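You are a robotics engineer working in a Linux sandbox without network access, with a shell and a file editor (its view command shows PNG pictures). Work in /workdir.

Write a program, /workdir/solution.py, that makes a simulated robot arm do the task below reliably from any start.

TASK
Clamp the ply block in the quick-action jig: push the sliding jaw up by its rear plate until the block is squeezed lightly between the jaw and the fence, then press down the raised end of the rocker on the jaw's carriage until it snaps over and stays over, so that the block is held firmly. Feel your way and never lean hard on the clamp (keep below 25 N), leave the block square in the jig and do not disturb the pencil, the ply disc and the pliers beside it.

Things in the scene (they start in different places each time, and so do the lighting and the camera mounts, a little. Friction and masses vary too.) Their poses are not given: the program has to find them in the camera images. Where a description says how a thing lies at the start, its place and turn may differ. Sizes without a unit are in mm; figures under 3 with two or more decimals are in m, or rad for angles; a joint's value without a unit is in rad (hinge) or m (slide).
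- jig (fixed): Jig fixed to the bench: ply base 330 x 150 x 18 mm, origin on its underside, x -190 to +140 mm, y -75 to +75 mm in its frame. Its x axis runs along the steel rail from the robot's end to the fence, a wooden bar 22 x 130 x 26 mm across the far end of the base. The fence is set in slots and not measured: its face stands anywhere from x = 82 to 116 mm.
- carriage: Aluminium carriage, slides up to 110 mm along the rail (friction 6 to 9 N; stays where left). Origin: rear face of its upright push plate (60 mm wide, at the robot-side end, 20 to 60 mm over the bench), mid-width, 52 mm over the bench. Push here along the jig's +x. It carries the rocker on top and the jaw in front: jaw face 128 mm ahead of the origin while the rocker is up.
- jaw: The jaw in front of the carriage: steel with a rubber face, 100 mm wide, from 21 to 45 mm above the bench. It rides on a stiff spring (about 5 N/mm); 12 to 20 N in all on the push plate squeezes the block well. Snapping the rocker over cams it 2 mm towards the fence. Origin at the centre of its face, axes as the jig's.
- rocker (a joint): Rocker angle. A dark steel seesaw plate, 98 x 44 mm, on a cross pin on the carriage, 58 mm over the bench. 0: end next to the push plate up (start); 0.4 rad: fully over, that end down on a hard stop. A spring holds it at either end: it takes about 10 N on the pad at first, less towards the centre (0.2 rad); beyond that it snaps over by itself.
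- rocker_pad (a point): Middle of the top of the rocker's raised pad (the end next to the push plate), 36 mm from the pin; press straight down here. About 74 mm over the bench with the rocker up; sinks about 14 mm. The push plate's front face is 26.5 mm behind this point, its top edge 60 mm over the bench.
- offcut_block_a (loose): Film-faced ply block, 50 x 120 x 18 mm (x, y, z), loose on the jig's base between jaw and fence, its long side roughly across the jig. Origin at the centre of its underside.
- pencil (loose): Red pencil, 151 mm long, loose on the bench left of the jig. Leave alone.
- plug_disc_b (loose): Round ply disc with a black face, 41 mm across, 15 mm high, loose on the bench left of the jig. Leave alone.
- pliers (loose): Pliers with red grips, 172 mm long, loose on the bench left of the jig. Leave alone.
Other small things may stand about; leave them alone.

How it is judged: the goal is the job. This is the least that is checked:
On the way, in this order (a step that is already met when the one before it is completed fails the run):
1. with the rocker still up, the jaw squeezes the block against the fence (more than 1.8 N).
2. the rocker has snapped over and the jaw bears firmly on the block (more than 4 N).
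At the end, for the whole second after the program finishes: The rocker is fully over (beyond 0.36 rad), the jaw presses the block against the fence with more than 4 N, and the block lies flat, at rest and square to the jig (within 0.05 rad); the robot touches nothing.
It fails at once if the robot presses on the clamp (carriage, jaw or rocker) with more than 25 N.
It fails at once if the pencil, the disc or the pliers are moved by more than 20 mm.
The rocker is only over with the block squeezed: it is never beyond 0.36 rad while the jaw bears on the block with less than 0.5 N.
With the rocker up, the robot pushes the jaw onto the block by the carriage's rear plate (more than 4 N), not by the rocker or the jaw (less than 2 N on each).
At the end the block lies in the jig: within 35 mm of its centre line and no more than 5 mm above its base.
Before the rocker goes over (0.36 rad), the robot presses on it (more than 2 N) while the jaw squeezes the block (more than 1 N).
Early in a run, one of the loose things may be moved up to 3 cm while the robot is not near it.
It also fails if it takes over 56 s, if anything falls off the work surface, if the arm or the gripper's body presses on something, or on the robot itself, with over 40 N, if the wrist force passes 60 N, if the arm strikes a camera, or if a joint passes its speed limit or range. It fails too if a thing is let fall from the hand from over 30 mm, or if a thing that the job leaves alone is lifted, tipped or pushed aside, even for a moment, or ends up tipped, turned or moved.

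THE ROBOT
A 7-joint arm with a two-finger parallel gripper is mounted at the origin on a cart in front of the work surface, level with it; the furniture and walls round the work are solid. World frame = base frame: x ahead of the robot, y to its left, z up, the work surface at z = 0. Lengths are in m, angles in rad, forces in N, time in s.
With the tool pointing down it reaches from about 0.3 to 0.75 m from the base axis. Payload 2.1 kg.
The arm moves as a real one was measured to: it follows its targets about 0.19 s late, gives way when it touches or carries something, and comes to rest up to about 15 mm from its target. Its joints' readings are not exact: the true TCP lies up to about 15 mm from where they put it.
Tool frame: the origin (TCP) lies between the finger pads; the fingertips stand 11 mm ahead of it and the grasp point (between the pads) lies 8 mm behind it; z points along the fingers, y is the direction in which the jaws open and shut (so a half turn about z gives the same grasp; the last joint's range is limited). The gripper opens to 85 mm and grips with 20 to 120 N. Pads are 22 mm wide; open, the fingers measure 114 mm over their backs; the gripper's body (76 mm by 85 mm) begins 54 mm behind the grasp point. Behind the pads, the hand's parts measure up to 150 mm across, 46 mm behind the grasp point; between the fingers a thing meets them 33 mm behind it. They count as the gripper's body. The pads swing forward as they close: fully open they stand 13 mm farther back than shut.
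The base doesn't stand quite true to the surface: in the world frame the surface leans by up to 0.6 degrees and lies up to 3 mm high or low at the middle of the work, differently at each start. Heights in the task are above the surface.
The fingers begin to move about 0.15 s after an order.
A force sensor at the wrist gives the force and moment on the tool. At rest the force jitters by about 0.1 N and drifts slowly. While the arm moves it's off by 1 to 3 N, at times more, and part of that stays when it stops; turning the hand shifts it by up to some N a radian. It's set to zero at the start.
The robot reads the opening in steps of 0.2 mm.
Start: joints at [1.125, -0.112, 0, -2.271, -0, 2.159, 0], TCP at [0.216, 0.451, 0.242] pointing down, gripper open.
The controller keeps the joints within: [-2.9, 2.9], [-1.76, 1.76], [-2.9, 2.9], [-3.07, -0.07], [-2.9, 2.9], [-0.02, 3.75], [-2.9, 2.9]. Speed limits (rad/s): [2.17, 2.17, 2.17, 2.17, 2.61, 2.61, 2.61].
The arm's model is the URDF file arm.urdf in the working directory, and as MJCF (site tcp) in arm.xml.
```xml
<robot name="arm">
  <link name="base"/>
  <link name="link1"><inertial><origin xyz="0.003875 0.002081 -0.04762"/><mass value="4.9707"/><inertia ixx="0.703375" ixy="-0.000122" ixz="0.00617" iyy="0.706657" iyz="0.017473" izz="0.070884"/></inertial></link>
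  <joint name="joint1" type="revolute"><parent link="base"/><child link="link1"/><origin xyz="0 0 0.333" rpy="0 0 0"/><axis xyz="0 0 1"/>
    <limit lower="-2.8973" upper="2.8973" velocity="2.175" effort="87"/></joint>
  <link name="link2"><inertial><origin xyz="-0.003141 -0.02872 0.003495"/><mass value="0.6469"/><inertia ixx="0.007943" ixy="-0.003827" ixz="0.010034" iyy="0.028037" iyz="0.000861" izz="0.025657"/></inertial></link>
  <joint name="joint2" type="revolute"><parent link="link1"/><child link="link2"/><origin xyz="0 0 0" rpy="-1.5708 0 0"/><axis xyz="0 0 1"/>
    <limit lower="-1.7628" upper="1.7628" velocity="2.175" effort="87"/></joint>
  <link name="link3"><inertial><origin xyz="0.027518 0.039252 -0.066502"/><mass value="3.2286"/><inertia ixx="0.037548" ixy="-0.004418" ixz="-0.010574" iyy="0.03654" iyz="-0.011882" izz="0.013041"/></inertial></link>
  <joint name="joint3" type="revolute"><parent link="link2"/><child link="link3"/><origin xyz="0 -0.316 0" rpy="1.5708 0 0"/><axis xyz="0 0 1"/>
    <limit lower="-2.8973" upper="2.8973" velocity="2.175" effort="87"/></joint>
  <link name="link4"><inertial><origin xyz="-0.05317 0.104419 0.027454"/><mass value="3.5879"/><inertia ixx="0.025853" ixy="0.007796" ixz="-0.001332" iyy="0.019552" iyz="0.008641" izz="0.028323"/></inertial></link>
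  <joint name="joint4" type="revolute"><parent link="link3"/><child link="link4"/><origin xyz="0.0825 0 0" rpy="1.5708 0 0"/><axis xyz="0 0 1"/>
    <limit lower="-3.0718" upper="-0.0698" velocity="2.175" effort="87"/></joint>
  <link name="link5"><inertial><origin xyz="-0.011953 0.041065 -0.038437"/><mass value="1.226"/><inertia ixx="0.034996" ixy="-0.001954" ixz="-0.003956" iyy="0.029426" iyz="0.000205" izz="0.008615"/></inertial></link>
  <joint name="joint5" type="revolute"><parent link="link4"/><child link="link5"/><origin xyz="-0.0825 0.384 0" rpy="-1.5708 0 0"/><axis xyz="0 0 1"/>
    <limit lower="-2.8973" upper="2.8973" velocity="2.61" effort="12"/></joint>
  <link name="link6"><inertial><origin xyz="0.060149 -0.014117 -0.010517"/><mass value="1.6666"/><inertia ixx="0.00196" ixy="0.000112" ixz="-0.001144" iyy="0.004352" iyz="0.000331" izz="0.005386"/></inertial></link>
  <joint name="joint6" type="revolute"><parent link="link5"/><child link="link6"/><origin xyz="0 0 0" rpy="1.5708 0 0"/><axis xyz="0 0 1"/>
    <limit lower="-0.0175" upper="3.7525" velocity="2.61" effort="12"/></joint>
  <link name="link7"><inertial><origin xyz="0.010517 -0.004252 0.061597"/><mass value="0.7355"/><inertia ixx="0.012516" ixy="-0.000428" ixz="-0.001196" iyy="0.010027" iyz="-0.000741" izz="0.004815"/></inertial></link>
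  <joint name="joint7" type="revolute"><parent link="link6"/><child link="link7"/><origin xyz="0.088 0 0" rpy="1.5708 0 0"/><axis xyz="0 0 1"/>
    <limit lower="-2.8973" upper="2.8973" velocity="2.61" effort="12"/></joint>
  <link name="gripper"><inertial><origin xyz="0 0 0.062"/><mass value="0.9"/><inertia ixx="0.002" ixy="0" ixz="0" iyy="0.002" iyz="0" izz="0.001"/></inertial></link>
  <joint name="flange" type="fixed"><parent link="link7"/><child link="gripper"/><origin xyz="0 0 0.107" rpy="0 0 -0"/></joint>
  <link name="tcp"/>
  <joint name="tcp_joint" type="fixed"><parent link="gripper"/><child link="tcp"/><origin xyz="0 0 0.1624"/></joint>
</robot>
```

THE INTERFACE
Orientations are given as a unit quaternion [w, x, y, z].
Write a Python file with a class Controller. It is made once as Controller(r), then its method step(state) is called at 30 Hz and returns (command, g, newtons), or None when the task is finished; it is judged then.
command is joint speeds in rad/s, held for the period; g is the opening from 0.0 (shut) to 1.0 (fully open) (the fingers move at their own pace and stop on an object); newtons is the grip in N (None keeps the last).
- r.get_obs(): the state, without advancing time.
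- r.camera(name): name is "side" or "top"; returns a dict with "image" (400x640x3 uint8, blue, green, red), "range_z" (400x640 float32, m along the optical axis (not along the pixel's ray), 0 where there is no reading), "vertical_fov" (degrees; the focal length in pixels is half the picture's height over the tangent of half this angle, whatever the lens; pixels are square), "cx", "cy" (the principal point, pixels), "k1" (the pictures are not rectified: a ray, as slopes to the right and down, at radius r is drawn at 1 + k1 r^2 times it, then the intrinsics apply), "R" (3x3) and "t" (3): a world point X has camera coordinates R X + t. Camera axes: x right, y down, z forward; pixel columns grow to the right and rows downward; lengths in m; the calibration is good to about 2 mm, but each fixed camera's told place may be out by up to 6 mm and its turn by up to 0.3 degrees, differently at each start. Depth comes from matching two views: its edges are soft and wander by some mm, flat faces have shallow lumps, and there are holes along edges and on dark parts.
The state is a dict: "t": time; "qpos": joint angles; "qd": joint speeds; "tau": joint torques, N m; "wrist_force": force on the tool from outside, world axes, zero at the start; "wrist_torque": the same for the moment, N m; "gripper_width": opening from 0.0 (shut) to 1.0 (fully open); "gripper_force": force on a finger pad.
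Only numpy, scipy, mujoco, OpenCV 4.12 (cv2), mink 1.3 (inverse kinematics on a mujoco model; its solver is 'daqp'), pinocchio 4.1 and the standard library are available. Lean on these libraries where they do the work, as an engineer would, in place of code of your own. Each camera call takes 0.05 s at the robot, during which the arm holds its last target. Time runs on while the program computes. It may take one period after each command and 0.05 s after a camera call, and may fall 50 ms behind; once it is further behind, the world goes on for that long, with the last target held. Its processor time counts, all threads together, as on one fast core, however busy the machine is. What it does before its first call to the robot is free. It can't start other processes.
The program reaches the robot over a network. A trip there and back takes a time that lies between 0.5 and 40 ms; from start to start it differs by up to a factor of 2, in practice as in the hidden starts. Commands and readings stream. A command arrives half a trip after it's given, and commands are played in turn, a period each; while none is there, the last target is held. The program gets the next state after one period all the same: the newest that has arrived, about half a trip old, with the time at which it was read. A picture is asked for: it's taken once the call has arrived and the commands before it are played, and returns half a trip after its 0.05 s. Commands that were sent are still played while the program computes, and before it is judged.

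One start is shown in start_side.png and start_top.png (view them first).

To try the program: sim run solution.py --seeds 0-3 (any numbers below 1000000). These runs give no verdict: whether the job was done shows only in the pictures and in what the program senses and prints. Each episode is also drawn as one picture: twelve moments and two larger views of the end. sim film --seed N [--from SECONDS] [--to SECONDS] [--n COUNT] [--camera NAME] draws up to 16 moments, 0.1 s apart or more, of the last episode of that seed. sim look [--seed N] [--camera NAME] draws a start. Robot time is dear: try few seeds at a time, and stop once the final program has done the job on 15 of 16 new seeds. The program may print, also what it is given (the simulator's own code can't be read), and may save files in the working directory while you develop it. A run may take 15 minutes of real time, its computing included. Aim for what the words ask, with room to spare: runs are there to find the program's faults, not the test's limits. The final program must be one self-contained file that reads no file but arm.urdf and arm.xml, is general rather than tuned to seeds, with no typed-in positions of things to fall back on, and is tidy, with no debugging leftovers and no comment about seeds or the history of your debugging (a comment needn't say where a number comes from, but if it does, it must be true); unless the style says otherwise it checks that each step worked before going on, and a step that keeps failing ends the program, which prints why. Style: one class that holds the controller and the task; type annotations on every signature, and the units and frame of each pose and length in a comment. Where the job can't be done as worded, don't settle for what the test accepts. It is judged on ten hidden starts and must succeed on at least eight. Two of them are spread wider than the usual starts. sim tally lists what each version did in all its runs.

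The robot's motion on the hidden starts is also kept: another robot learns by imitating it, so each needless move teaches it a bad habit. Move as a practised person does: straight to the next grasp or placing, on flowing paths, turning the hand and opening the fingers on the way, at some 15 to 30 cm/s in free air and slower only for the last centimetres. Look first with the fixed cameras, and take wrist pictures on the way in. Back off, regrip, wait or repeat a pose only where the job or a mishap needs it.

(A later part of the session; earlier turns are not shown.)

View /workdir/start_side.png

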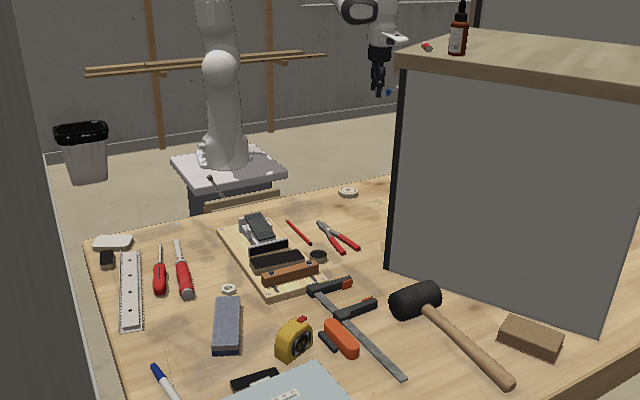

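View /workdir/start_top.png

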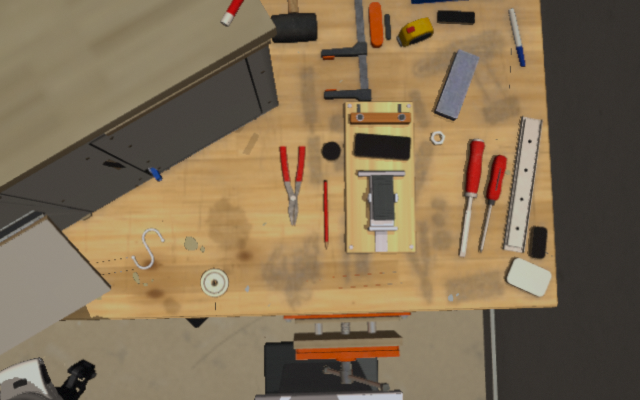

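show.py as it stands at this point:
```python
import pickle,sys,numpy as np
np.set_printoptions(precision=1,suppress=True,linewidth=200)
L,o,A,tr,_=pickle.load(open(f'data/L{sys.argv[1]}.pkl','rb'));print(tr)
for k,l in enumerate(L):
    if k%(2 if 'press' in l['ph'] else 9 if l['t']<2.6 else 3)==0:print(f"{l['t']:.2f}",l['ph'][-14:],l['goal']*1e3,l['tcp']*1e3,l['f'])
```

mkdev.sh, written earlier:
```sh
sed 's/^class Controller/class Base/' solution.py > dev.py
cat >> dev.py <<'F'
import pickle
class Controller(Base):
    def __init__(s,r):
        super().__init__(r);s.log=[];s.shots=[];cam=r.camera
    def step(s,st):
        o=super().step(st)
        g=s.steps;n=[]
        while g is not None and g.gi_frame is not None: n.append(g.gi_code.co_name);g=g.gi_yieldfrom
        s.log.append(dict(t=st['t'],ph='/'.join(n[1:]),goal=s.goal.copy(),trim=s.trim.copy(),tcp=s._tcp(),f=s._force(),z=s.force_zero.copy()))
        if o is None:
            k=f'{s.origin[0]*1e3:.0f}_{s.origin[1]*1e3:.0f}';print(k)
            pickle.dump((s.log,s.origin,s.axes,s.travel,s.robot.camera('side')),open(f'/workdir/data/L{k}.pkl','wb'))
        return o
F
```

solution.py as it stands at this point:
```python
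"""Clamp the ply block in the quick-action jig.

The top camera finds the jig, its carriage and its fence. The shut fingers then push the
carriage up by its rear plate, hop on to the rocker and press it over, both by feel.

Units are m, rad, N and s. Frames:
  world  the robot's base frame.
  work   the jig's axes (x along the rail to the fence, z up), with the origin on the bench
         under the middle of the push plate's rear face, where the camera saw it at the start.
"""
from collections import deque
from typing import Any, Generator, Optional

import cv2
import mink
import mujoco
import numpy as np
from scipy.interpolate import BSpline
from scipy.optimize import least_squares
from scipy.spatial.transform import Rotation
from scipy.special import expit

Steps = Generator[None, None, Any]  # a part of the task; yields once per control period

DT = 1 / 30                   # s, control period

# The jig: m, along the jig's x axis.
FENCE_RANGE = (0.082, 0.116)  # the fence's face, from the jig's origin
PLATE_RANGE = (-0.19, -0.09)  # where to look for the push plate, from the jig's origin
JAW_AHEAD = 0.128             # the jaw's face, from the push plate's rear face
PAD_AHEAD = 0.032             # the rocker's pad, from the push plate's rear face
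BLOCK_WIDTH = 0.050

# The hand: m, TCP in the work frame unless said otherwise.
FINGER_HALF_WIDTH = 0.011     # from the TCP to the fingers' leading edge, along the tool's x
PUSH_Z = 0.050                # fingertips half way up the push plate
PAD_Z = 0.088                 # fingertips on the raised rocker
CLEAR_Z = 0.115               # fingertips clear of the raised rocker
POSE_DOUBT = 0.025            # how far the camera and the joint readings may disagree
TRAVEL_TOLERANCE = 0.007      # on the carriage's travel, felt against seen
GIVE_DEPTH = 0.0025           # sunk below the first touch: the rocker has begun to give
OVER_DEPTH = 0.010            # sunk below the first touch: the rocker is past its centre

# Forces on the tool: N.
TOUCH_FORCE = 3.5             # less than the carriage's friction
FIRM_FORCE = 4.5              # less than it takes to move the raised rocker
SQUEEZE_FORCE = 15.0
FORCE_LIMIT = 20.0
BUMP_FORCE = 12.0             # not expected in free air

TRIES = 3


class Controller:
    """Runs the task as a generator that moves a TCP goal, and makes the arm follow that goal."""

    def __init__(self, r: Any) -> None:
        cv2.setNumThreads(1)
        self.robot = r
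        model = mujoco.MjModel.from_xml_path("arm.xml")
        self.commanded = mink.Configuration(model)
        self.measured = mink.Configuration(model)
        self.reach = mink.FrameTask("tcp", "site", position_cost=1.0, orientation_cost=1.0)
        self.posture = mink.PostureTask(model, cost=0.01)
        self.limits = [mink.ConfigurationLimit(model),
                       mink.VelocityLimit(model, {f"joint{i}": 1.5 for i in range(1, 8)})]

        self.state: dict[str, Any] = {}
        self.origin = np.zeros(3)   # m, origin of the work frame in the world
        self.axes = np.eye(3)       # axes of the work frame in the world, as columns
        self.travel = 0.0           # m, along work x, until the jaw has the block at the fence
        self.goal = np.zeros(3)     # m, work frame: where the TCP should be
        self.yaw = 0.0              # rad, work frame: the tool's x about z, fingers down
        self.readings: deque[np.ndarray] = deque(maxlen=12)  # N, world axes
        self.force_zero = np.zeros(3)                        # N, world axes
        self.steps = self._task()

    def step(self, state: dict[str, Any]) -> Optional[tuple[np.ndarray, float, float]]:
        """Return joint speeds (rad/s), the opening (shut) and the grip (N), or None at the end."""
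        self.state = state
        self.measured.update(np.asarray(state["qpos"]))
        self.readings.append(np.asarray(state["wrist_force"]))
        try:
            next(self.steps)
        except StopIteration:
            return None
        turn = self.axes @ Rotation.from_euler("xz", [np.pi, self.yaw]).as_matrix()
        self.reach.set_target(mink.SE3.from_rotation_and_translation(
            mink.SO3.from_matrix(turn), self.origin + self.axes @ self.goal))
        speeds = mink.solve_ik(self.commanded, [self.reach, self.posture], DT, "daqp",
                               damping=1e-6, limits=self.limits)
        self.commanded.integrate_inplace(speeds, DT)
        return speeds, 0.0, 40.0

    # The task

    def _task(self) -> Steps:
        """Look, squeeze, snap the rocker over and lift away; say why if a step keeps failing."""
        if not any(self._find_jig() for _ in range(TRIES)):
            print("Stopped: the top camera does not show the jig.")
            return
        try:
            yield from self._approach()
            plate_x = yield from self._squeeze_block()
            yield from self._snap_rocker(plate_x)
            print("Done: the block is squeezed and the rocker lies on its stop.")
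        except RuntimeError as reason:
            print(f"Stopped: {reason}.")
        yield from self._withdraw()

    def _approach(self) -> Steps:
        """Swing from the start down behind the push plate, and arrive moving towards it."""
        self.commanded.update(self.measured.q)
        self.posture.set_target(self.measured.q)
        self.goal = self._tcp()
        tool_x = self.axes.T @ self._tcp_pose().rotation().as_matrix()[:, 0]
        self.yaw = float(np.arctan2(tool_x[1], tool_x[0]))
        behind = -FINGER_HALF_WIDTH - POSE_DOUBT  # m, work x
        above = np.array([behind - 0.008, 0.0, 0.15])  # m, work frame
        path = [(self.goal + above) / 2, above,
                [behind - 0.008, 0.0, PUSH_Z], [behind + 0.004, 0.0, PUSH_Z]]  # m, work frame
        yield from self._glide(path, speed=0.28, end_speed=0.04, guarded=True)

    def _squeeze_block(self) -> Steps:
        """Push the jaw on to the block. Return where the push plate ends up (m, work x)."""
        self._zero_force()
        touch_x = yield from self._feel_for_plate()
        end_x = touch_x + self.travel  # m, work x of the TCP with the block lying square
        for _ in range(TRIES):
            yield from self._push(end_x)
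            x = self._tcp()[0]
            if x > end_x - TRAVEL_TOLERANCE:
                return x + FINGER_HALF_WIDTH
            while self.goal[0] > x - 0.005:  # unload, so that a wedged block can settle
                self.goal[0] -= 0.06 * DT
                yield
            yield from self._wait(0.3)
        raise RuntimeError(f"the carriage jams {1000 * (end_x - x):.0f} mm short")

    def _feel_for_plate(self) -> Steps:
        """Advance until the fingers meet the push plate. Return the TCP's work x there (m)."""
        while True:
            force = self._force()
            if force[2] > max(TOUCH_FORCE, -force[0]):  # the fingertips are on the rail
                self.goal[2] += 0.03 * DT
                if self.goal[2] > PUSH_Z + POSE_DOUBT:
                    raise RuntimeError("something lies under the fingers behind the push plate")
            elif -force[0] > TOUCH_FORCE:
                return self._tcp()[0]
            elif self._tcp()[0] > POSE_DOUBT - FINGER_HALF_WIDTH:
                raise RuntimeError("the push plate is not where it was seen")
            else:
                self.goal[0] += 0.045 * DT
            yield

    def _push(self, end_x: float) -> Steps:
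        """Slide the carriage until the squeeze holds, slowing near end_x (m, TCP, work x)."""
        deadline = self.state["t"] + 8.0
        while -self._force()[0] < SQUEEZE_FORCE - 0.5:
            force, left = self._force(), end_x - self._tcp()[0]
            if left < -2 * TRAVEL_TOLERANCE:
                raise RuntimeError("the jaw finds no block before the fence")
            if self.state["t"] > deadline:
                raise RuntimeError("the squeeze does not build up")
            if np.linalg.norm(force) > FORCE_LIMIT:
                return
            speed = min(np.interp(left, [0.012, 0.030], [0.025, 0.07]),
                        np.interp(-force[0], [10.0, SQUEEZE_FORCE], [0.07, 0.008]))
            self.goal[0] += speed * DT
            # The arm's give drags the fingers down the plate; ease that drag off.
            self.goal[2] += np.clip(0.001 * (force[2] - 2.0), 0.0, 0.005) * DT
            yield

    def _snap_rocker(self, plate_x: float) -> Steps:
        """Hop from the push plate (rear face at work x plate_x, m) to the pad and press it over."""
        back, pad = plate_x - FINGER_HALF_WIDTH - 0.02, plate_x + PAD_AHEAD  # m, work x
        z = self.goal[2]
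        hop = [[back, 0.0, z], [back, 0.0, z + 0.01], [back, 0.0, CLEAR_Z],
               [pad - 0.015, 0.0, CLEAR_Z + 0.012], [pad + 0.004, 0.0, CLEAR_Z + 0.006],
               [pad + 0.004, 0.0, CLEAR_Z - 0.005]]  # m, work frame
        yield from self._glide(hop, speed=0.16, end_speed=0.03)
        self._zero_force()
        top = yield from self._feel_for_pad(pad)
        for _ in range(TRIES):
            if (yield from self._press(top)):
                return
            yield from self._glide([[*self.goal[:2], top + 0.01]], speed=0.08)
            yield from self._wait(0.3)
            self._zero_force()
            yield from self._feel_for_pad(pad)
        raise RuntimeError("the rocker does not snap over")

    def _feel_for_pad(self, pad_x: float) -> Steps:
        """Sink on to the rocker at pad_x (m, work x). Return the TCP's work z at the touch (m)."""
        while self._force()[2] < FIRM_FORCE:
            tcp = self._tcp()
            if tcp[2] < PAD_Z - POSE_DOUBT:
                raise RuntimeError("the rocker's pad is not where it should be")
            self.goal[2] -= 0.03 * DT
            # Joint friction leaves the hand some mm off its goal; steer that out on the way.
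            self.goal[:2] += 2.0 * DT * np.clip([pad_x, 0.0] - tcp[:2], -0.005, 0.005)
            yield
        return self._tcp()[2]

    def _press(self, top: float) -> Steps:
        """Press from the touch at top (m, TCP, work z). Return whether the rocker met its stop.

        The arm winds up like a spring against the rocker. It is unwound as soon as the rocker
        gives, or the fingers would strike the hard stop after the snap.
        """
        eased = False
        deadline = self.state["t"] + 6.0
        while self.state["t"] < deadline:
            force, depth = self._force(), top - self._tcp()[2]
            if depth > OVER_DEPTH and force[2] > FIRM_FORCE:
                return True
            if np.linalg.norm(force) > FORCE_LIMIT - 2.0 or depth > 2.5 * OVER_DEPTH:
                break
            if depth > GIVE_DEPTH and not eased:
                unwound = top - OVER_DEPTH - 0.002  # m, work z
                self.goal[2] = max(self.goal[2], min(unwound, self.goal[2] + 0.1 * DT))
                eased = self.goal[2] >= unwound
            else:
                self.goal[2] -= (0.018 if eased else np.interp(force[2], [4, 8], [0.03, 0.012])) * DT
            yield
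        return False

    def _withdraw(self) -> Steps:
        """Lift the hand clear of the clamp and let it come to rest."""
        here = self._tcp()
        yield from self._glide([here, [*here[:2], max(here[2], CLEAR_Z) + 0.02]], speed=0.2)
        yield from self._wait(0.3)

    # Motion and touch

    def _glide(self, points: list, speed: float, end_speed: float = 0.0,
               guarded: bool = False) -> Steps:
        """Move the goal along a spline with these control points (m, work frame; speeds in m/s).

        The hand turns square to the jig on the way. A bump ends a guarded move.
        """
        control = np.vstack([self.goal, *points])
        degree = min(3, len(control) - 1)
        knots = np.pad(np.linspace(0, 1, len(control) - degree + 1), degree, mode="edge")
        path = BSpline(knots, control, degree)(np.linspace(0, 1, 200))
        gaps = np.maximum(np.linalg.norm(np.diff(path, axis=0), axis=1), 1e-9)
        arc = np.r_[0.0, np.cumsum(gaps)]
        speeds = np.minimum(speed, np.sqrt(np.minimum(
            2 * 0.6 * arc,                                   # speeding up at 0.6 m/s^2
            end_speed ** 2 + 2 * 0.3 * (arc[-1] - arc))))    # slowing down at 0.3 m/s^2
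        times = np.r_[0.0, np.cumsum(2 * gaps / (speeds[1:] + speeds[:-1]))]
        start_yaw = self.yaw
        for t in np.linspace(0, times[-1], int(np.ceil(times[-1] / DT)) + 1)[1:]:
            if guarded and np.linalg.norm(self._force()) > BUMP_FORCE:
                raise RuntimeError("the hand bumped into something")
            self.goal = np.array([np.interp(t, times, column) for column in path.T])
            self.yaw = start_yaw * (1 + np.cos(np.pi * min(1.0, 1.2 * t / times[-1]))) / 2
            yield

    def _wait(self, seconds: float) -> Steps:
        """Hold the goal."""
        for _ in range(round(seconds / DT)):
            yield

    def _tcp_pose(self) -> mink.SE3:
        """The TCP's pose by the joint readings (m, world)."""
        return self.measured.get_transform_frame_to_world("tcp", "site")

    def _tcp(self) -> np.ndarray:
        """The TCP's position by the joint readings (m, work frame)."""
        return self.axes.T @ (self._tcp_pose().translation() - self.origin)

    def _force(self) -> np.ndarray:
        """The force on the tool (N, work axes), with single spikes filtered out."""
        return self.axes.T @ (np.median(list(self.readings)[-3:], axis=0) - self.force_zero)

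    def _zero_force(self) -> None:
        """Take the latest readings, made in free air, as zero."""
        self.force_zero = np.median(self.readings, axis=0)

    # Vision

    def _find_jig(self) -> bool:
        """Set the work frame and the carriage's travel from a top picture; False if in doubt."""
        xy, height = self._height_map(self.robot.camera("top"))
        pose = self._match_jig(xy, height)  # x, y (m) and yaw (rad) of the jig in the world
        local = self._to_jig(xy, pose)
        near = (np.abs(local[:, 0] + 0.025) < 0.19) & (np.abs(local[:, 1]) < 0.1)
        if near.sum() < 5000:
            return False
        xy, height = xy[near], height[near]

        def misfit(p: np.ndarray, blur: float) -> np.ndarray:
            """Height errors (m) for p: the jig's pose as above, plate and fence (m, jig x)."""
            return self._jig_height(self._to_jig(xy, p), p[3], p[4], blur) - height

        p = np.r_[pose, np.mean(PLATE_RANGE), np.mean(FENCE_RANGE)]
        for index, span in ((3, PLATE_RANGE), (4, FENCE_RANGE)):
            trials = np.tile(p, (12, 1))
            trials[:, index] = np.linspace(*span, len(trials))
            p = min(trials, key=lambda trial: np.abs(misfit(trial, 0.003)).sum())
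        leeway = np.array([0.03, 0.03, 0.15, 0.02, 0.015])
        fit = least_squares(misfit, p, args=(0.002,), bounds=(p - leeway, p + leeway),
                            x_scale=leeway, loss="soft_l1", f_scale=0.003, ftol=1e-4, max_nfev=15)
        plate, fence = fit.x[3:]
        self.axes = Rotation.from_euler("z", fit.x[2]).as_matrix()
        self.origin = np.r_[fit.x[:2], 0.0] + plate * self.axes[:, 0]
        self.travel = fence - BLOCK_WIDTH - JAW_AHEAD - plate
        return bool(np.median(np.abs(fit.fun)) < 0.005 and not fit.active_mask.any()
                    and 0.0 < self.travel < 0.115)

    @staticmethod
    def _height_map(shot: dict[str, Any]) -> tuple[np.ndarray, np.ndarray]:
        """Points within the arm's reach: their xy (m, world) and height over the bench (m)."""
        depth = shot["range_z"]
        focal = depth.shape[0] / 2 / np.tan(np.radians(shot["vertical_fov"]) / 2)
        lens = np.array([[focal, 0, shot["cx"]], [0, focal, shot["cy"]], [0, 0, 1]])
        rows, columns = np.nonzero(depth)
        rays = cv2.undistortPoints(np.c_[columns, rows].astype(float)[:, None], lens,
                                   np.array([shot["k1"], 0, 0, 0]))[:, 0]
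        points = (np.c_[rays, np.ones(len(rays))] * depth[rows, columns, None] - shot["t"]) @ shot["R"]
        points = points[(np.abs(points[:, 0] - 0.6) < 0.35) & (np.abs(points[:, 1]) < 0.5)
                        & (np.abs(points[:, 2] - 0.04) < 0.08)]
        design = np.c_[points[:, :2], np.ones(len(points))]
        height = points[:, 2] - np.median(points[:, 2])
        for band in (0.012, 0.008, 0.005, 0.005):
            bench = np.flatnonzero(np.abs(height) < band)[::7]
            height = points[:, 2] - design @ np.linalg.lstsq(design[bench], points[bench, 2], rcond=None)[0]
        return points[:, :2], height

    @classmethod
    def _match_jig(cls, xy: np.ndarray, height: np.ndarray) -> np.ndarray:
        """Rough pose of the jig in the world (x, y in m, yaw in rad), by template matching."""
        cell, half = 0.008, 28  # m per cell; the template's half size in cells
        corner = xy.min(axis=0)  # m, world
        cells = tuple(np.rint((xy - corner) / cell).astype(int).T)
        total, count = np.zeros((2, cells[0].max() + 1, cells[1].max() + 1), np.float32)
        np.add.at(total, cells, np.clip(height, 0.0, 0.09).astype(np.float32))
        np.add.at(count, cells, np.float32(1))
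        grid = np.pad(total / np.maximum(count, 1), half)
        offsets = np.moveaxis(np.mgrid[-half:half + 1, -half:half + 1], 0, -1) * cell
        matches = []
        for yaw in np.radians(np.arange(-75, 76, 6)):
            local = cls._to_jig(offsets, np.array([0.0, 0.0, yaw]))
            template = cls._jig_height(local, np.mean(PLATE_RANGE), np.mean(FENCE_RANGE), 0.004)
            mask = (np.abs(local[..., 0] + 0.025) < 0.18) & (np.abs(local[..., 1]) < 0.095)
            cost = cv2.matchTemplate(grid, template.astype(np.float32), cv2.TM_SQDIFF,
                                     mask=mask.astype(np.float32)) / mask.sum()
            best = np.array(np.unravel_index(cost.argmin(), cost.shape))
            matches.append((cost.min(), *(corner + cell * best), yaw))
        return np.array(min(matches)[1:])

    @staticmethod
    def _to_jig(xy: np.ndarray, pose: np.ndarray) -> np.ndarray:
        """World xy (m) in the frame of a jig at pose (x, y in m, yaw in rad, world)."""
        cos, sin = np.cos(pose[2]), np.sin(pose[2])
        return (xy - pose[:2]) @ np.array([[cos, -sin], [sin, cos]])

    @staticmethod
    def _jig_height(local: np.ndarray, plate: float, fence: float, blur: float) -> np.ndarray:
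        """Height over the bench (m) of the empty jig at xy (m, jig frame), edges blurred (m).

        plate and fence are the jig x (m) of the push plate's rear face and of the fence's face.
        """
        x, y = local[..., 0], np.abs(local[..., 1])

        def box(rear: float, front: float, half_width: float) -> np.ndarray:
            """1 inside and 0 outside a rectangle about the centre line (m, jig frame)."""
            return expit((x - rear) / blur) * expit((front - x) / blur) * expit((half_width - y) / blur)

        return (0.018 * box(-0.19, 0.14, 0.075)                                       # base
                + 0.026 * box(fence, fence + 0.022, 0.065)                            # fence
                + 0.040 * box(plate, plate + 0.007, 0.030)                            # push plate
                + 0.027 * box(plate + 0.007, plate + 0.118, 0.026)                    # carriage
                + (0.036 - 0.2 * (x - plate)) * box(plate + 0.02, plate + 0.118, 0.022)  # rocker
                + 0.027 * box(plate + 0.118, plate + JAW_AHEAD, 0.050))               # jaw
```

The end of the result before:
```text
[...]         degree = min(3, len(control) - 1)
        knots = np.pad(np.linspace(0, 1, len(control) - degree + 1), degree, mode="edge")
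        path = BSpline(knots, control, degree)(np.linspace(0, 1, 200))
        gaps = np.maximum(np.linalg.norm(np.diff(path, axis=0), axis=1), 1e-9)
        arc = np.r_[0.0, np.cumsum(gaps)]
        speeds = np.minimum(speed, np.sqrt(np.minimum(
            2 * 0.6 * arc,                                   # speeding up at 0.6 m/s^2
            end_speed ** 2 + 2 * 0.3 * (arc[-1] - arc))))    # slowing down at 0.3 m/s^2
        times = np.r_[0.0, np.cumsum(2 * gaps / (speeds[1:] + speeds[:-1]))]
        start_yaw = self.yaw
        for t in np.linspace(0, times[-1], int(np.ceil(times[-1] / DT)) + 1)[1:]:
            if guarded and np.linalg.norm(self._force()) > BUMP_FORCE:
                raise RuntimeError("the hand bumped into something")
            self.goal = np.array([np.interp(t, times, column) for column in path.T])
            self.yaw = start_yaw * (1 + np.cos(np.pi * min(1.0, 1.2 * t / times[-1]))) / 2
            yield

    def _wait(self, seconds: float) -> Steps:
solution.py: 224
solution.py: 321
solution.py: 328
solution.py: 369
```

```bash
cd /workdir; python3 - <<'E'
s=open('solution.py').read()
def rep(a,b):
    global s
    assert s.count(a)==1,a
    s=s.replace(a,b)
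i=s.index("        while True:\n            force = self._force()");j=s.index("    def _push(")
s=s[:i]+'''        while -self._force()[0] < TOUCH_FORCE:
            if self._tcp()[0] > POSE_DOUBT - FINGER_HALF_WIDTH:
                raise RuntimeError("the push plate is not where it was seen")
            self.goal[0] += 0.045 * DT
            yield
        return self._tcp()[0]

'''+s[j:]
rep('''        touch_x = yield from self._feel_for_plate()
''','''        touch_x = yield from self._feel_for_plate()
        if touch_x < -POSE_DOUBT:  # too early for the plate: the fingertips are on the rail
            yield from self._glide([[touch_x - 0.005, 0.0, PUSH_Z + 0.012]], speed=0.08)
            yield from self._wait(0.3)
            touch_x = yield from self._feel_for_plate()
''')
rep('''                self.goal[2] -= (0.018 if eased else np.interp(force[2], [4, 8], [0.03, 0.012])) * DT
''','''                speed = 0.018 if eased else np.interp(force[2], [4.0, 8.0], [0.03, 0.012])
                self.goal[2] -= speed * DT
''')
rep('''        points = (np.c_[rays, np.ones(len(rays))] * depth[rows, columns, None] - shot["t"]) @ shot["R"]
''','''        seen = np.c_[rays, np.ones(len(rays))] * depth[rows, columns, None]  # m, camera frame
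        points = (seen - shot["t"]) @ shot["R"]                              # m, world
''')
rep('''            height = points[:, 2] - design @ np.linalg.lstsq(design[bench], points[bench, 2], rcond=None)[0]
''','''            plane = np.linalg.lstsq(design[bench], points[bench, 2], rcond=None)[0]
            height = points[:, 2] - design @ plane
''')
rep('''            return expit((x - rear) / blur) * expit((front - x) / blur) * expit((half_width - y) / blur)
''','''            return (expit((x - rear) / blur) * expit((front - x) / blur)
                    * expit((half_width - y) / blur))
''')
rep("            x = self._tcp()[0]\n","            x = self._tcp()[0]  # m, work x\n")
rep("            force, left = self._force(), end_x - self._tcp()[0]\n","            force, left = self._force(), end_x - self._tcp()[0]  # N; m along work x\n")
rep("            force, depth = self._force(), top - self._tcp()[2]\n","            force, depth = self._force(), top - self._tcp()[2]  # N; m down work z\n")
rep("        z = self.goal[2]\n","        z = self.goal[2]  # m, work z\n")
rep("            tcp = self._tcp()\n","            tcp = self._tcp()  # m, work frame\n")
rep("        here = self._tcp()\n","        here = self._tcp()  # m, work frame\n")
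rep("BLOCK_WIDTH = 0.050\n","BLOCK_WIDTH = 0.050           # between jaw and fence\n")
rep("0.15, 0.02, 0.015])\n","0.15, 0.02, 0.015])  # units as p\n")
rep("points: list,","points: list[ArrayLike],")
rep("from scipy.interpolate","from numpy.typing import ArrayLike\nfrom scipy.interpolate")
rep("    def _glide(self, points: list[ArrayLike], speed","    def _glide(self, points: list[ArrayLike], speed")
open('solution.py','w').write(s)
E
sh mkdev.sh; tail -n 14 fault.py > ft; (sed 's/^PUSH_Z = 0.050/PUSH_Z = 0.029/' dev.py; sed -n '/^Dev=/,$p' fault.py) > f2.py; mv f2.py fault.py; sim run fault.py --seeds 3 | grep -v drawn; python3 show.py 475_-143 | awk '$1>3.3 && NR%4==0'; sed -n '/# Vision/,$p' solution.py
```

```text
seed 3: ran (17.09 s, 0.09 s of it while the program computed)
  peaks (forces smoothed over 0.04 s; joint_speed as a share of its limit): {'wrist_N': 18.48, 'joint_speed': 0.37}
  printed:
    Done: the block is squeezed and the rocker lies on its stop.
    475_-143
1 run
3.55 feel_for_plate [-18.5   0.   29. ] [-37.6   3.2  30.3] [0.1 0.9 0.2]
3.95 e_block/_glide [-39.3   0.   39.3] [-37.9   2.9  30.7] [-6.7  3.2  6.8]
4.35 ze_block/_wait [-42.6   0.   41. ] [-38.8  -2.3  35.7] [0.4 0.4 0.4]
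4.75 feel_for_plate [-27.6   0.   41. ] [-38.9  -1.   36.4] [0.1 0.7 0.3]
5.15 feel_for_plate [-9.6  0.  41. ] [-23.5   0.6  42.7] [0.9 0.1 0.5]
5.55 feel_for_plate [ 8.4  0.  41. ] [-6.4  0.6 43.4] [ 0.3  0.6 -0.1]
5.95 ze_block/_push [35.5  0.  41.9] [-0.4  0.4 43.5] [-8.3  1.2  3.7]
6.35 ze_block/_push [63.5  0.  42.7] [24.7 -0.1 44.1] [-8.3  0.9  3.4]
6.75 _squeeze_block [41.8  0.  42.7] [40.7 -0.5 44.4] [-6.   1.8  5. ]
7.15 ze_block/_wait [21.8  0.  42.7] [33.9 -1.9 39.5] [ 1.5  0.9 -0.2]
7.55 ze_block/_push [33.5  0.  42.7] [23.5 -3.5 37.2] [ 0.5  0.5 -0.1]
7.95 ze_block/_push [57.7  0.  42.7] [39.1 -1.9 44.6] [0.1 0.5 1.2]
8.35 ze_block/_push [69.6  0.  43.5] [43.8 -1.8 45.3] [-7.5  0.   4.5]
8.75 ze_block/_push [79.6  0.  44.3] [53.7 -2.  45.6] [-7.7  0.2  4.3]
9.15 ze_block/_push [89.6  0.  45.7] [54.7 -2.  45.8] [-12.7   0.1   6. ]
9.55 _rocker/_glide [65.5  0.  46.7] [55.1 -2.1 45.9] [-14.9   0.3   6.7]
9.95 _rocker/_glide [36.1  0.  86.5] [45.8 -3.9 45.6] [ 0.4  0.4 -0.4]
10.35 _rocker/_glide [ 78.8   0.  123.5] [ 51.6  -1.8 102.7] [-0.8 -1.   0.8]
10.75 /_feel_for_pad [102.3  -0.2 109. ] [ 90.1   2.9 125.7] [1.7 0.1 0.1]
11.15 /_feel_for_pad [104.7  -1.   97. ] [ 95.7  -0.7 103.2] [ 0.9  0.  -0.6]
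11.55 /_feel_for_pad [106.1  -0.6  85. ] [96.7  0.2 93.6] [ 0.6 -0.  -0.3]
11.95 _rocker/_glide [106.3  -0.7  92.9] [97.1  0.2 90. ] [-4.7  1.9  9.6]
12.35 p_rocker/_wait [106.3  -0.7 100.1] [103.2  -0.8  95.1] [ 0.5 -0.1 -0. ]
12.75 /_feel_for_pad [103.7  -0.2  92.1] [104.1  -0.9  95.8] [-0.1 -0.  -0.3]
13.15 /_feel_for_pad [100.2   0.5  80.1] [100.3  -0.9  89.6] [-0.1 -0.1 -0. ]
13.42 /_press/_press [100.2   0.5  75.3] [100.3  -0.8  89.6] [-1.4  0.3  7.2]
13.68 /_press/_press [100.2   0.5  72. ] [100.1  -0.8  89.1] [-2.   0.5  9. ]
13.95 /_press/_press [100.2   0.5  78.1] [99.1 -0.8 86.3] [-1.6  0.2  6.8]
14.22 /_press/_press [100.2   0.5  73.3] [97.9 -0.8 83.5] [-0.8  0.5  3.1]
14.48 /_press/_press [100.2   0.5  68.5] [97.1 -0.5 79. ] [-0.1  0.2 -0. ]
14.85 ithdraw/_glide [97.8 -0.2 93.3] [97.2 -0.3 76.6] [-3.   0.7  5.7]
15.25 ithdraw/_glide [ 97.3  -0.3 132.4] [101.4  -2.5 103.5] [-0.4 -0.1 -0. ]
15.65 withdraw/_wait [ 97.2  -0.3 135. ] [101.1  -0.9 130.1] [0.3 0.3 0.5]
    # Vision

    def _find_jig(self) -> bool:
        """Set the work frame and the carriage's travel from a top picture; False if in doubt."""
        xy, height = self._height_map(self.robot.camera("top"))
        pose = self._match_jig(xy, height)  # x, y (m) and yaw (rad) of the jig in the world
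        local = self._to_jig(xy, pose)
        near = (np.abs(local[:, 0] + 0.025) < 0.19) & (np.abs(local[:, 1]) < 0.1)
        if near.sum() < 5000:
            return False
        xy, height = xy[near], height[near]

        def misfit(p: np.ndarray, blur: float) -> np.ndarray:
            """Height errors (m) for p: the jig's pose as above, plate and fence (m, jig x)."""
            return self._jig_height(self._to_jig(xy, p), p[3], p[4], blur) - height

        p = np.r_[pose, np.mean(PLATE_RANGE), np.mean(FENCE_RANGE)]
        for index, span in ((3, PLATE_RANGE), (4, FENCE_RANGE)):
            trials = np.tile(p, (12, 1))
            trials[:, index] = np.linspace(*span, len(trials))
            p = min(trials, key=lambda trial: np.abs(misfit(trial, 0.003)).sum())
        leeway = np.array([0.03, 0.03, 0.15, 0.02, 0.015])  # units as p
        fit = least_squares(misfit, p, args=(0.002,), bounds=(p - leeway, p + leeway),
                            x_scale=leeway, loss="soft_l1", f_scale=0.003, ftol=1e-4, max_nfev=15)
        plate, fence = fit.x[3:]
        self.axes = Rotation.from_euler("z", fit.x[2]).as_matrix()
        self.origin = np.r_[fit.x[:2], 0.0] + plate * self.axes[:, 0]
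        self.travel = fence - BLOCK_WIDTH - JAW_AHEAD - plate
        return bool(np.median(np.abs(fit.fun)) < 0.005 and not fit.active_mask.any()
                    and 0.0 < self.travel < 0.115)

    @staticmethod
    def _height_map(shot: dict[str, Any]) -> tuple[np.ndarray, np.ndarray]:
        """Points within the arm's reach: their xy (m, world) and height over the bench (m)."""
        depth = shot["range_z"]
        focal = depth.shape[0] / 2 / np.tan(np.radians(shot["vertical_fov"]) / 2)
        lens = np.array([[focal, 0, shot["cx"]], [0, focal, shot["cy"]], [0, 0, 1]])
        rows, columns = np.nonzero(depth)
        rays = cv2.undistortPoints(np.c_[columns, rows].astype(float)[:, None], lens,
                                   np.array([shot["k1"], 0, 0, 0]))[:, 0]
        seen = np.c_[rays, np.ones(len(rays))] * depth[rows, columns, None]  # m, camera frame
        points = (seen - shot["t"]) @ shot["R"]                              # m, world
        points = points[(np.abs(points[:, 0] - 0.6) < 0.35) & (np.abs(points[:, 1]) < 0.5)
                        & (np.abs(points[:, 2] - 0.04) < 0.08)]
        design = np.c_[points[:, :2], np.ones(len(points))]
        height = points[:, 2] - np.median(points[:, 2])
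        for band in (0.012, 0.008, 0.005, 0.005):
            bench = np.flatnonzero(np.abs(height) < band)[::7]
            plane = np.linalg.lstsq(design[bench], points[bench, 2], rcond=None)[0]
            height = points[:, 2] - design @ plane
        return points[:, :2], height

    @classmethod
    def _match_jig(cls, xy: np.ndarray, height: np.ndarray) -> np.ndarray:
        """Rough pose of the jig in the world (x, y in m, yaw in rad), by template matching."""
        cell, half = 0.008, 28  # m per cell; the template's half size in cells
        corner = xy.min(axis=0)  # m, world
        cells = tuple(np.rint((xy - corner) / cell).astype(int).T)
        total, count = np.zeros((2, cells[0].max() + 1, cells[1].max() + 1), np.float32)
        np.add.at(total, cells, np.clip(height, 0.0, 0.09).astype(np.float32))
        np.add.at(count, cells, np.float32(1))
        grid = np.pad(total / np.maximum(count, 1), half)
        offsets = np.moveaxis(np.mgrid[-half:half + 1, -half:half + 1], 0, -1) * cell
        matches = []
        for yaw in np.radians(np.arange(-75, 76, 6)):
            local = cls._to_jig(offsets, np.array([0.0, 0.0, yaw]))
            template = cls._jig_height(local, np.mean(PLATE_RANGE), np.mean(FENCE_RANGE), 0.004)
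            mask = (np.abs(local[..., 0] + 0.025) < 0.18) & (np.abs(local[..., 1]) < 0.095)
            cost = cv2.matchTemplate(grid, template.astype(np.float32), cv2.TM_SQDIFF,
                                     mask=mask.astype(np.float32)) / mask.sum()
            best = np.array(np.unravel_index(cost.argmin(), cost.shape))
            matches.append((cost.min(), *(corner + cell * best), yaw))
        return np.array(min(matches)[1:])

    @staticmethod
    def _to_jig(xy: np.ndarray, pose: np.ndarray) -> np.ndarray:
        """World xy (m) in the frame of a jig at pose (x, y in m, yaw in rad, world)."""
        cos, sin = np.cos(pose[2]), np.sin(pose[2])
        return (xy - pose[:2]) @ np.array([[cos, -sin], [sin, cos]])

    @staticmethod
    def _jig_height(local: np.ndarray, plate: float, fence: float, blur: float) -> np.ndarray:
        """Height over the bench (m) of the empty jig at xy (m, jig frame), edges blurred (m).

        plate and fence are the jig x (m) of the push plate's rear face and of the fence's face.
        """
        x, y = local[..., 0], np.abs(local[..., 1])

        def box(rear: float, front: float, half_width: float) -> np.ndarray:
            """1 inside and 0 outside a rectangle about the centre line (m, jig frame)."""
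            return (expit((x - rear) / blur) * expit((front - x) / blur)
                    * expit((half_width - y) / blur))

        return (0.018 * box(-0.19, 0.14, 0.075)                                       # base
                + 0.026 * box(fence, fence + 0.022, 0.065)                            # fence
                + 0.040 * box(plate, plate + 0.007, 0.030)                            # push plate
                + 0.027 * box(plate + 0.007, plate + 0.118, 0.026)                    # carriage
                + (0.036 - 0.2 * (x - plate)) * box(plate + 0.02, plate + 0.118, 0.022)  # rocker
                + 0.027 * box(plate + 0.118, plate + JAW_AHEAD, 0.050))               # jaw
```

```bash
cd /workdir; cat > off2.py <<'E'
import pickle,numpy as np,solution
from scipy.spatial.transform import Rotation as Ro
rng=np.random.default_rng(0);E=[]
def f(c):
    class R: camera=lambda s,n:c
    k=solution.Controller(R());return k._find_jig(),k
for i in range(8):
    c=pickle.load(open(f'data/s{i}.pkl','rb'))['top'];_,k0=f(c)
    for _ in range(6):
        Q=Ro.from_euler('z',rng.uniform(-.5,.5)).as_matrix();d=k0.origin-Q@k0.origin+np.r_[rng.uniform(-.08,.08,2),0]
        c2=dict(c,R=c['R']@Q.T,t=c['t']-c['R']@Q.T@d);ok,k=f(c2)
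        E.append((ok,np.linalg.norm(k.origin-Q@k0.origin-d)*1e3,abs(k.travel-k0.travel)*1e3))
E=np.array(E);print(E[:,0].sum(),len(E),E.max(0))
E
OMP_NUM_THREADS=1 python3 off2.py; sim run solution.py --seeds 100-115 | grep -v 'printed'
```

```text
48.0 48 [1.         0.03770388 0.09721328]
seed 100: ran (11.29 s, 0.17 s of it while the program computed)
  peaks (forces smoothed over 0.04 s; joint_speed as a share of its limit): {'wrist_N': 17.2, 'joint_speed': 0.26}
    Done: the block is squeezed and the rocker lies on its stop.
seed 101: ran (12.17 s, 0.17 s of it while the program computed)
  peaks (forces smoothed over 0.04 s; joint_speed as a share of its limit): {'wrist_N': 16.8, 'joint_speed': 0.33}
    Done: the block is squeezed and the rocker lies on its stop.
seed 102: ran (12.22 s, 0.15 s of it while the program computed)
  peaks (forces smoothed over 0.04 s; joint_speed as a share of its limit): {'wrist_N': 17.25, 'joint_speed': 0.33}
    Done: the block is squeezed and the rocker lies on its stop.
seed 103: ran (12.06 s, 0.15 s of it while the program computed)
  peaks (forces smoothed over 0.04 s; joint_speed as a share of its limit): {'wrist_N': 16.92, 'joint_speed': 0.3}
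    Done: the block is squeezed and the rocker lies on its stop.
seed 104: ran (12.29 s, 0.15 s of it while the program computed)
  peaks (forces smoothed over 0.04 s; joint_speed as a share of its limit): {'wrist_N': 17.13, 'joint_speed': 0.32}
    Done: the block is squeezed and the rocker lies on its stop.
seed 105: ran (11.12 s, 0.09 s of it while the program computed)
  peaks (forces smoothed over 0.04 s; joint_speed as a share of its limit): {'wrist_N': 16.97, 'joint_speed': 0.25}
    Done: the block is squeezed and the rocker lies on its stop.
seed 106: ran (12.02 s, 0.08 s of it while the program computed)
  peaks (forces smoothed over 0.04 s; joint_speed as a share of its limit): {'wrist_N': 16.34, 'joint_speed': 0.28}
    Done: the block is squeezed and the rocker lies on its stop.
seed 107: ran (11.97 s, 0.11 s of it while the program computed)
  peaks (forces smoothed over 0.04 s; joint_speed as a share of its limit): {'wrist_N': 17.27, 'joint_speed': 0.32}
    Done: the block is squeezed and the rocker lies on its stop.
seed 108: ran (11.98 s, 0.16 s of it while the program computed)
  peaks (forces smoothed over 0.04 s; joint_speed as a share of its limit): {'wrist_N': 17.52, 'joint_speed': 0.31}
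    Done: the block is squeezed and the rocker lies on its stop.
seed 109: ran (11.62 s, 0.17 s of it while the program computed)
  peaks (forces smoothed over 0.04 s; joint_speed as a share of its limit): {'wrist_N': 17.4, 'joint_speed': 0.26}
    Done: the block is squeezed and the rocker lies on its stop.
seed 110: ran (12.35 s, 0.17 s of it while the program computed)
  peaks (forces smoothed over 0.04 s; joint_speed as a share of its limit): {'wrist_N': 16.59, 'joint_speed': 0.38}
    Done: the block is squeezed and the rocker lies on its stop.
seed 111: ran (11.93 s, 0.14 s of it while the program computed)
  peaks (forces smoothed over 0.04 s; joint_speed as a share of its limit): {'wrist_N': 17.21, 'joint_speed': 0.37}
    Done: the block is squeezed and the rocker lies on its stop.
seed 112: ran (11.49 s, 0.13 s of it while the program computed)
  peaks (forces smoothed over 0.04 s; joint_speed as a share of its limit): {'wrist_N': 16.83, 'joint_speed': 0.24}
    Done: the block is squeezed and the rocker lies on its stop.
seed 113: ran (11.36 s, 0.08 s of it while the program computed)
  peaks (forces smoothed over 0.04 s; joint_speed as a share of its limit): {'wrist_N': 16.66, 'joint_speed': 0.28}
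    Done: the block is squeezed and the rocker lies on its stop.
seed 114: ran (12.57 s, 0.16 s of it while the program computed)
  peaks (forces smoothed over 0.04 s; joint_speed as a share of its limit): {'wrist_N': 17.13, 'joint_speed': 0.37}
    Done: the block is squeezed and the rocker lies on its stop.
seed 115: ran (11.98 s, 0.11 s of it while the program computed)
  peaks (forces smoothed over 0.04 s; joint_speed as a share of its limit): {'wrist_N': 16.8, 'joint_speed': 0.36}
    Done: the block is squeezed and the rocker lies on its stop.
seed 100 drawn, picture: /workdir/pics/film_38_100.png
seed 101 drawn, picture: /workdir/pics/film_38_101.png
seed 102 drawn, picture: /workdir/pics/film_38_102.png
seed 103 drawn, picture: /workdir/pics/film_38_103.png
seed 104 drawn, picture: /workdir/pics/film_38_104.png
seed 105 drawn, picture: /workdir/pics/film_38_105.png
seed 106 drawn, picture: /workdir/pics/film_38_106.png
seed 107 drawn, picture: /workdir/pics/film_38_107.png
seed 108 drawn, picture: /workdir/pics/film_38_108.png
seed 109 drawn, picture: /workdir/pics/film_38_109.png
seed 110 drawn, picture: /workdir/pics/film_38_110.png
seed 111 drawn, picture: /workdir/pics/film_38_111.png
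seed 112 drawn, picture: /workdir/pics/film_38_112.png
seed 113 drawn, picture: /workdir/pics/film_38_113.png
seed 114 drawn, picture: /workdir/pics/film_38_114.png
seed 115 drawn, picture: /workdir/pics/film_38_115.png
16 run
```

```bash
cd /workdir; python3 - <<'E'
import cv2,numpy as np
I=[cv2.imread(f'pics/film_38_{s}.png') for s in range(100,116)]
T=[cv2.resize(i[880:1060,750:990],None,fx=2,fy=2,interpolation=cv2.INTER_CUBIC) for i in I]
cv2.imwrite('a.png',np.vstack([np.hstack(T[i:i+4]) for i in range(0,16,4)]))
E
sim tally
```

View /workdir/a.png

View /workdir/pics/film_38_112.png

```text
version 1, cap.py: 8 runs, on seeds 0-7; peak wrist force 0 N, highest fall 0 mm, largest shift of a thing to be left alone 0 mm
version 2, exp1.py: 2 runs, on seeds 0-1; peak wrist force 18 N, highest fall 0 mm, largest shift of a thing to be left alone 0 mm
version 3, dev.py: 2 runs, on seeds 1-2; peak wrist force 17 N, highest fall 0 mm, largest shift of a thing to be left alone 0 mm
version 4, dev.py: 2 runs, on seeds 2-3; peak wrist force 18 N, highest fall 0 mm, largest shift of a thing to be left alone 0 mm
version 5, dev.py: 6 runs, on seeds 10-15; peak wrist force 17 N, highest fall 0 mm, largest shift of a thing to be left alone 0 mm
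version 6, fault.py: 1 runs, on seeds 3; peak wrist force 20 N, highest fall 0 mm, largest shift of a thing to be left alone 0 mm
version 7, fault.py: 1 runs, on seeds 3; peak wrist force 18 N, highest fall 0 mm, largest shift of a thing to be left alone 0 mm
version 8, solution.py as it stands: 16 runs, on seeds 100-115; peak wrist force 18 N, highest fall 0 mm, largest shift of a thing to be left alone 0 mm
```

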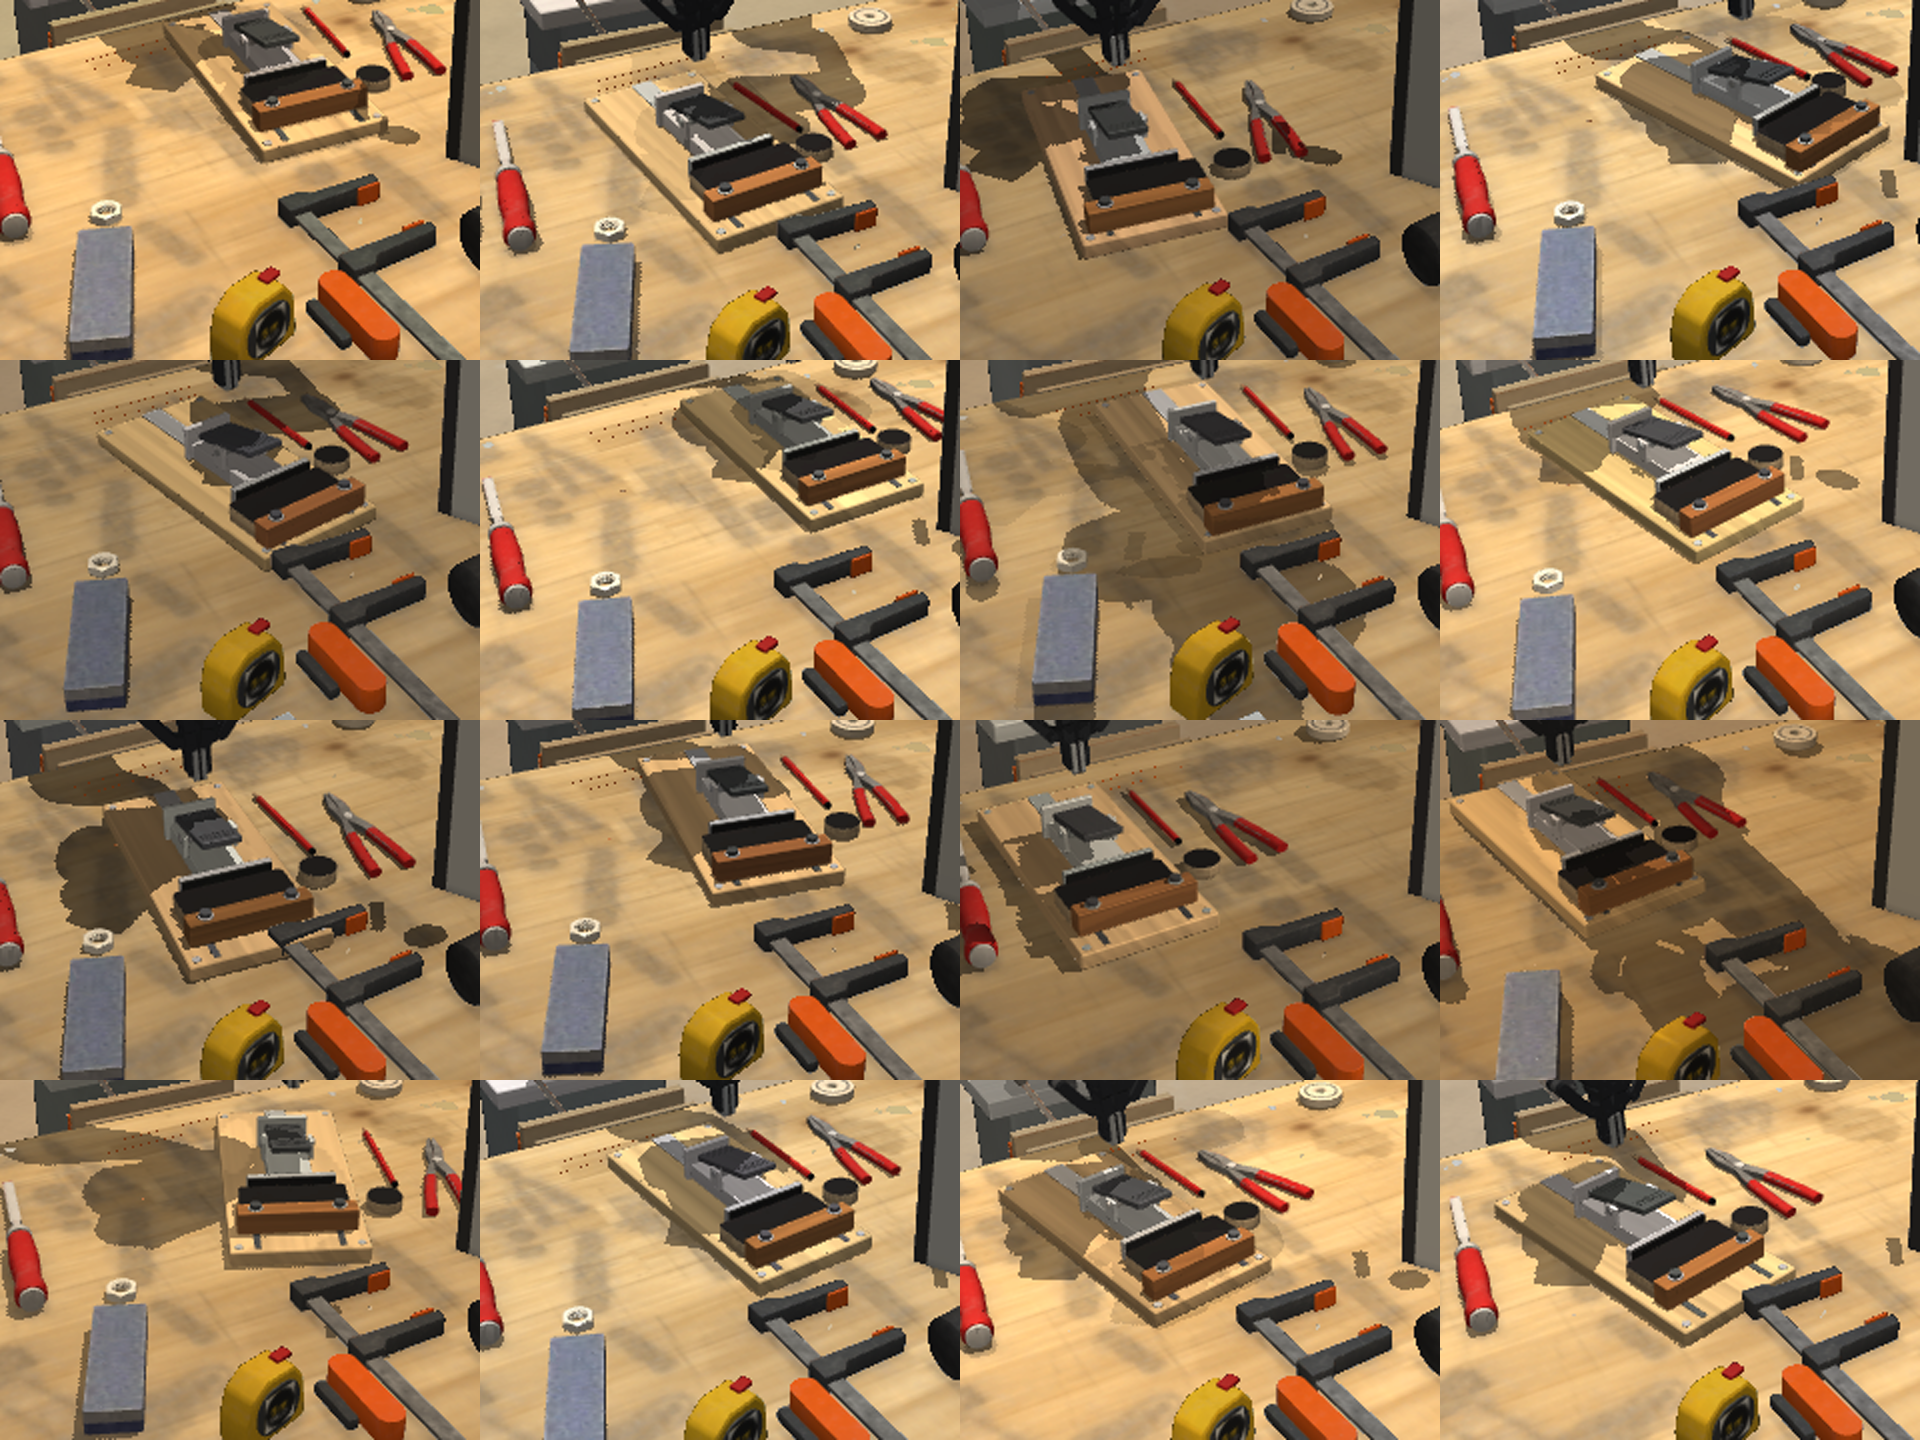

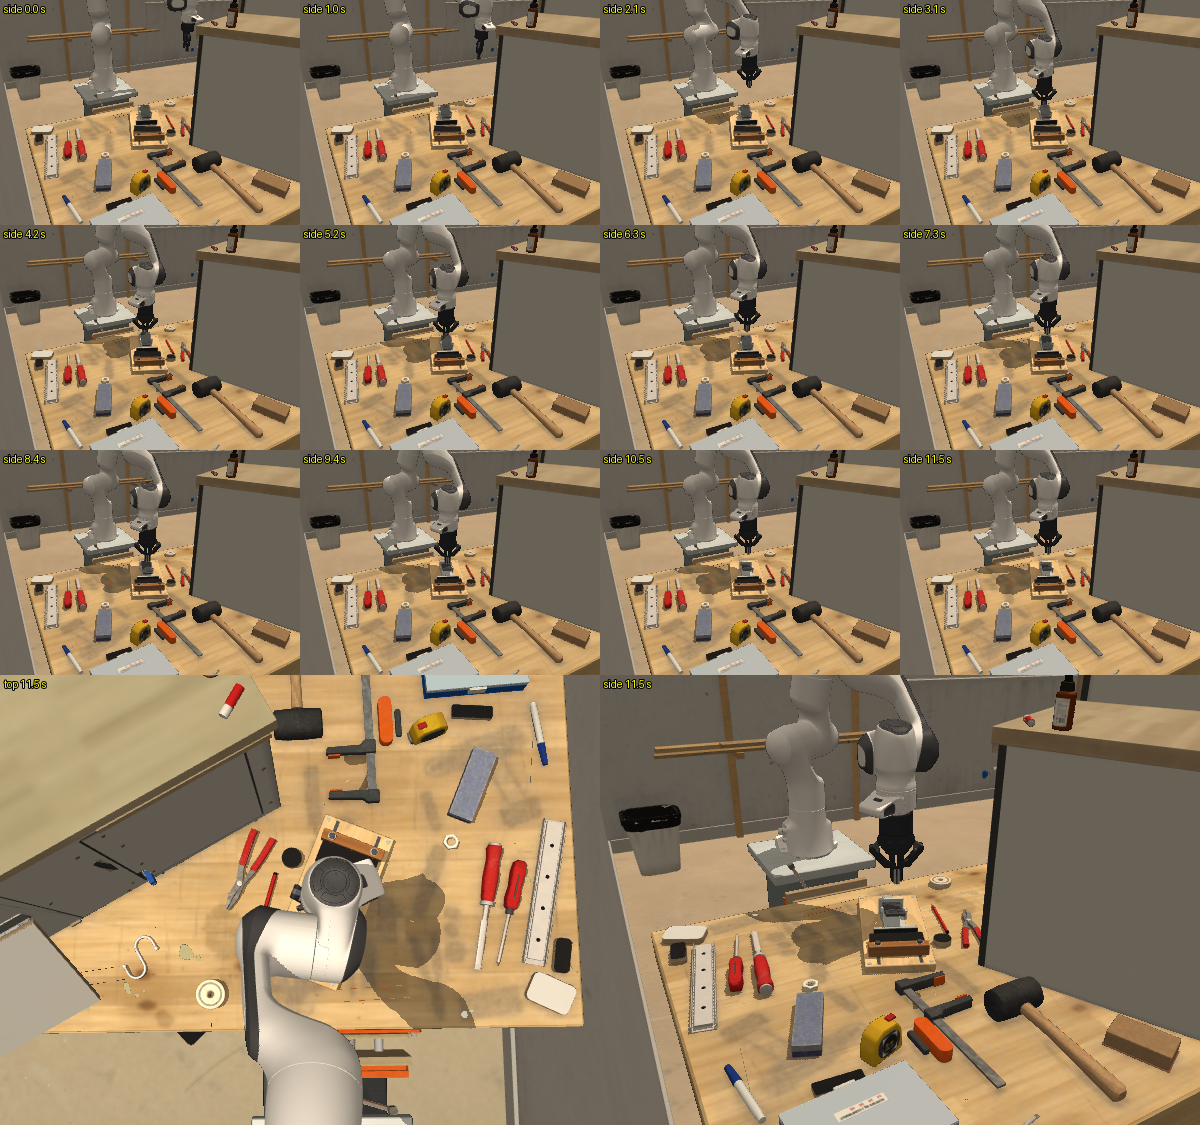

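```bash
cd /workdir; mkdir -p dev; mv cap.py viz.py p1.py exp1.py pl.py off.py off2.py idn.py show.py summ.py mkdev.sh dev.py fault.py a.png b.png r0.png r1.png data dev/; rm -rf ft __pycache__; ls
```

```text
arm.urdf
arm.xml
dev
pics
solution.py
start_side.png
start_top.png
```

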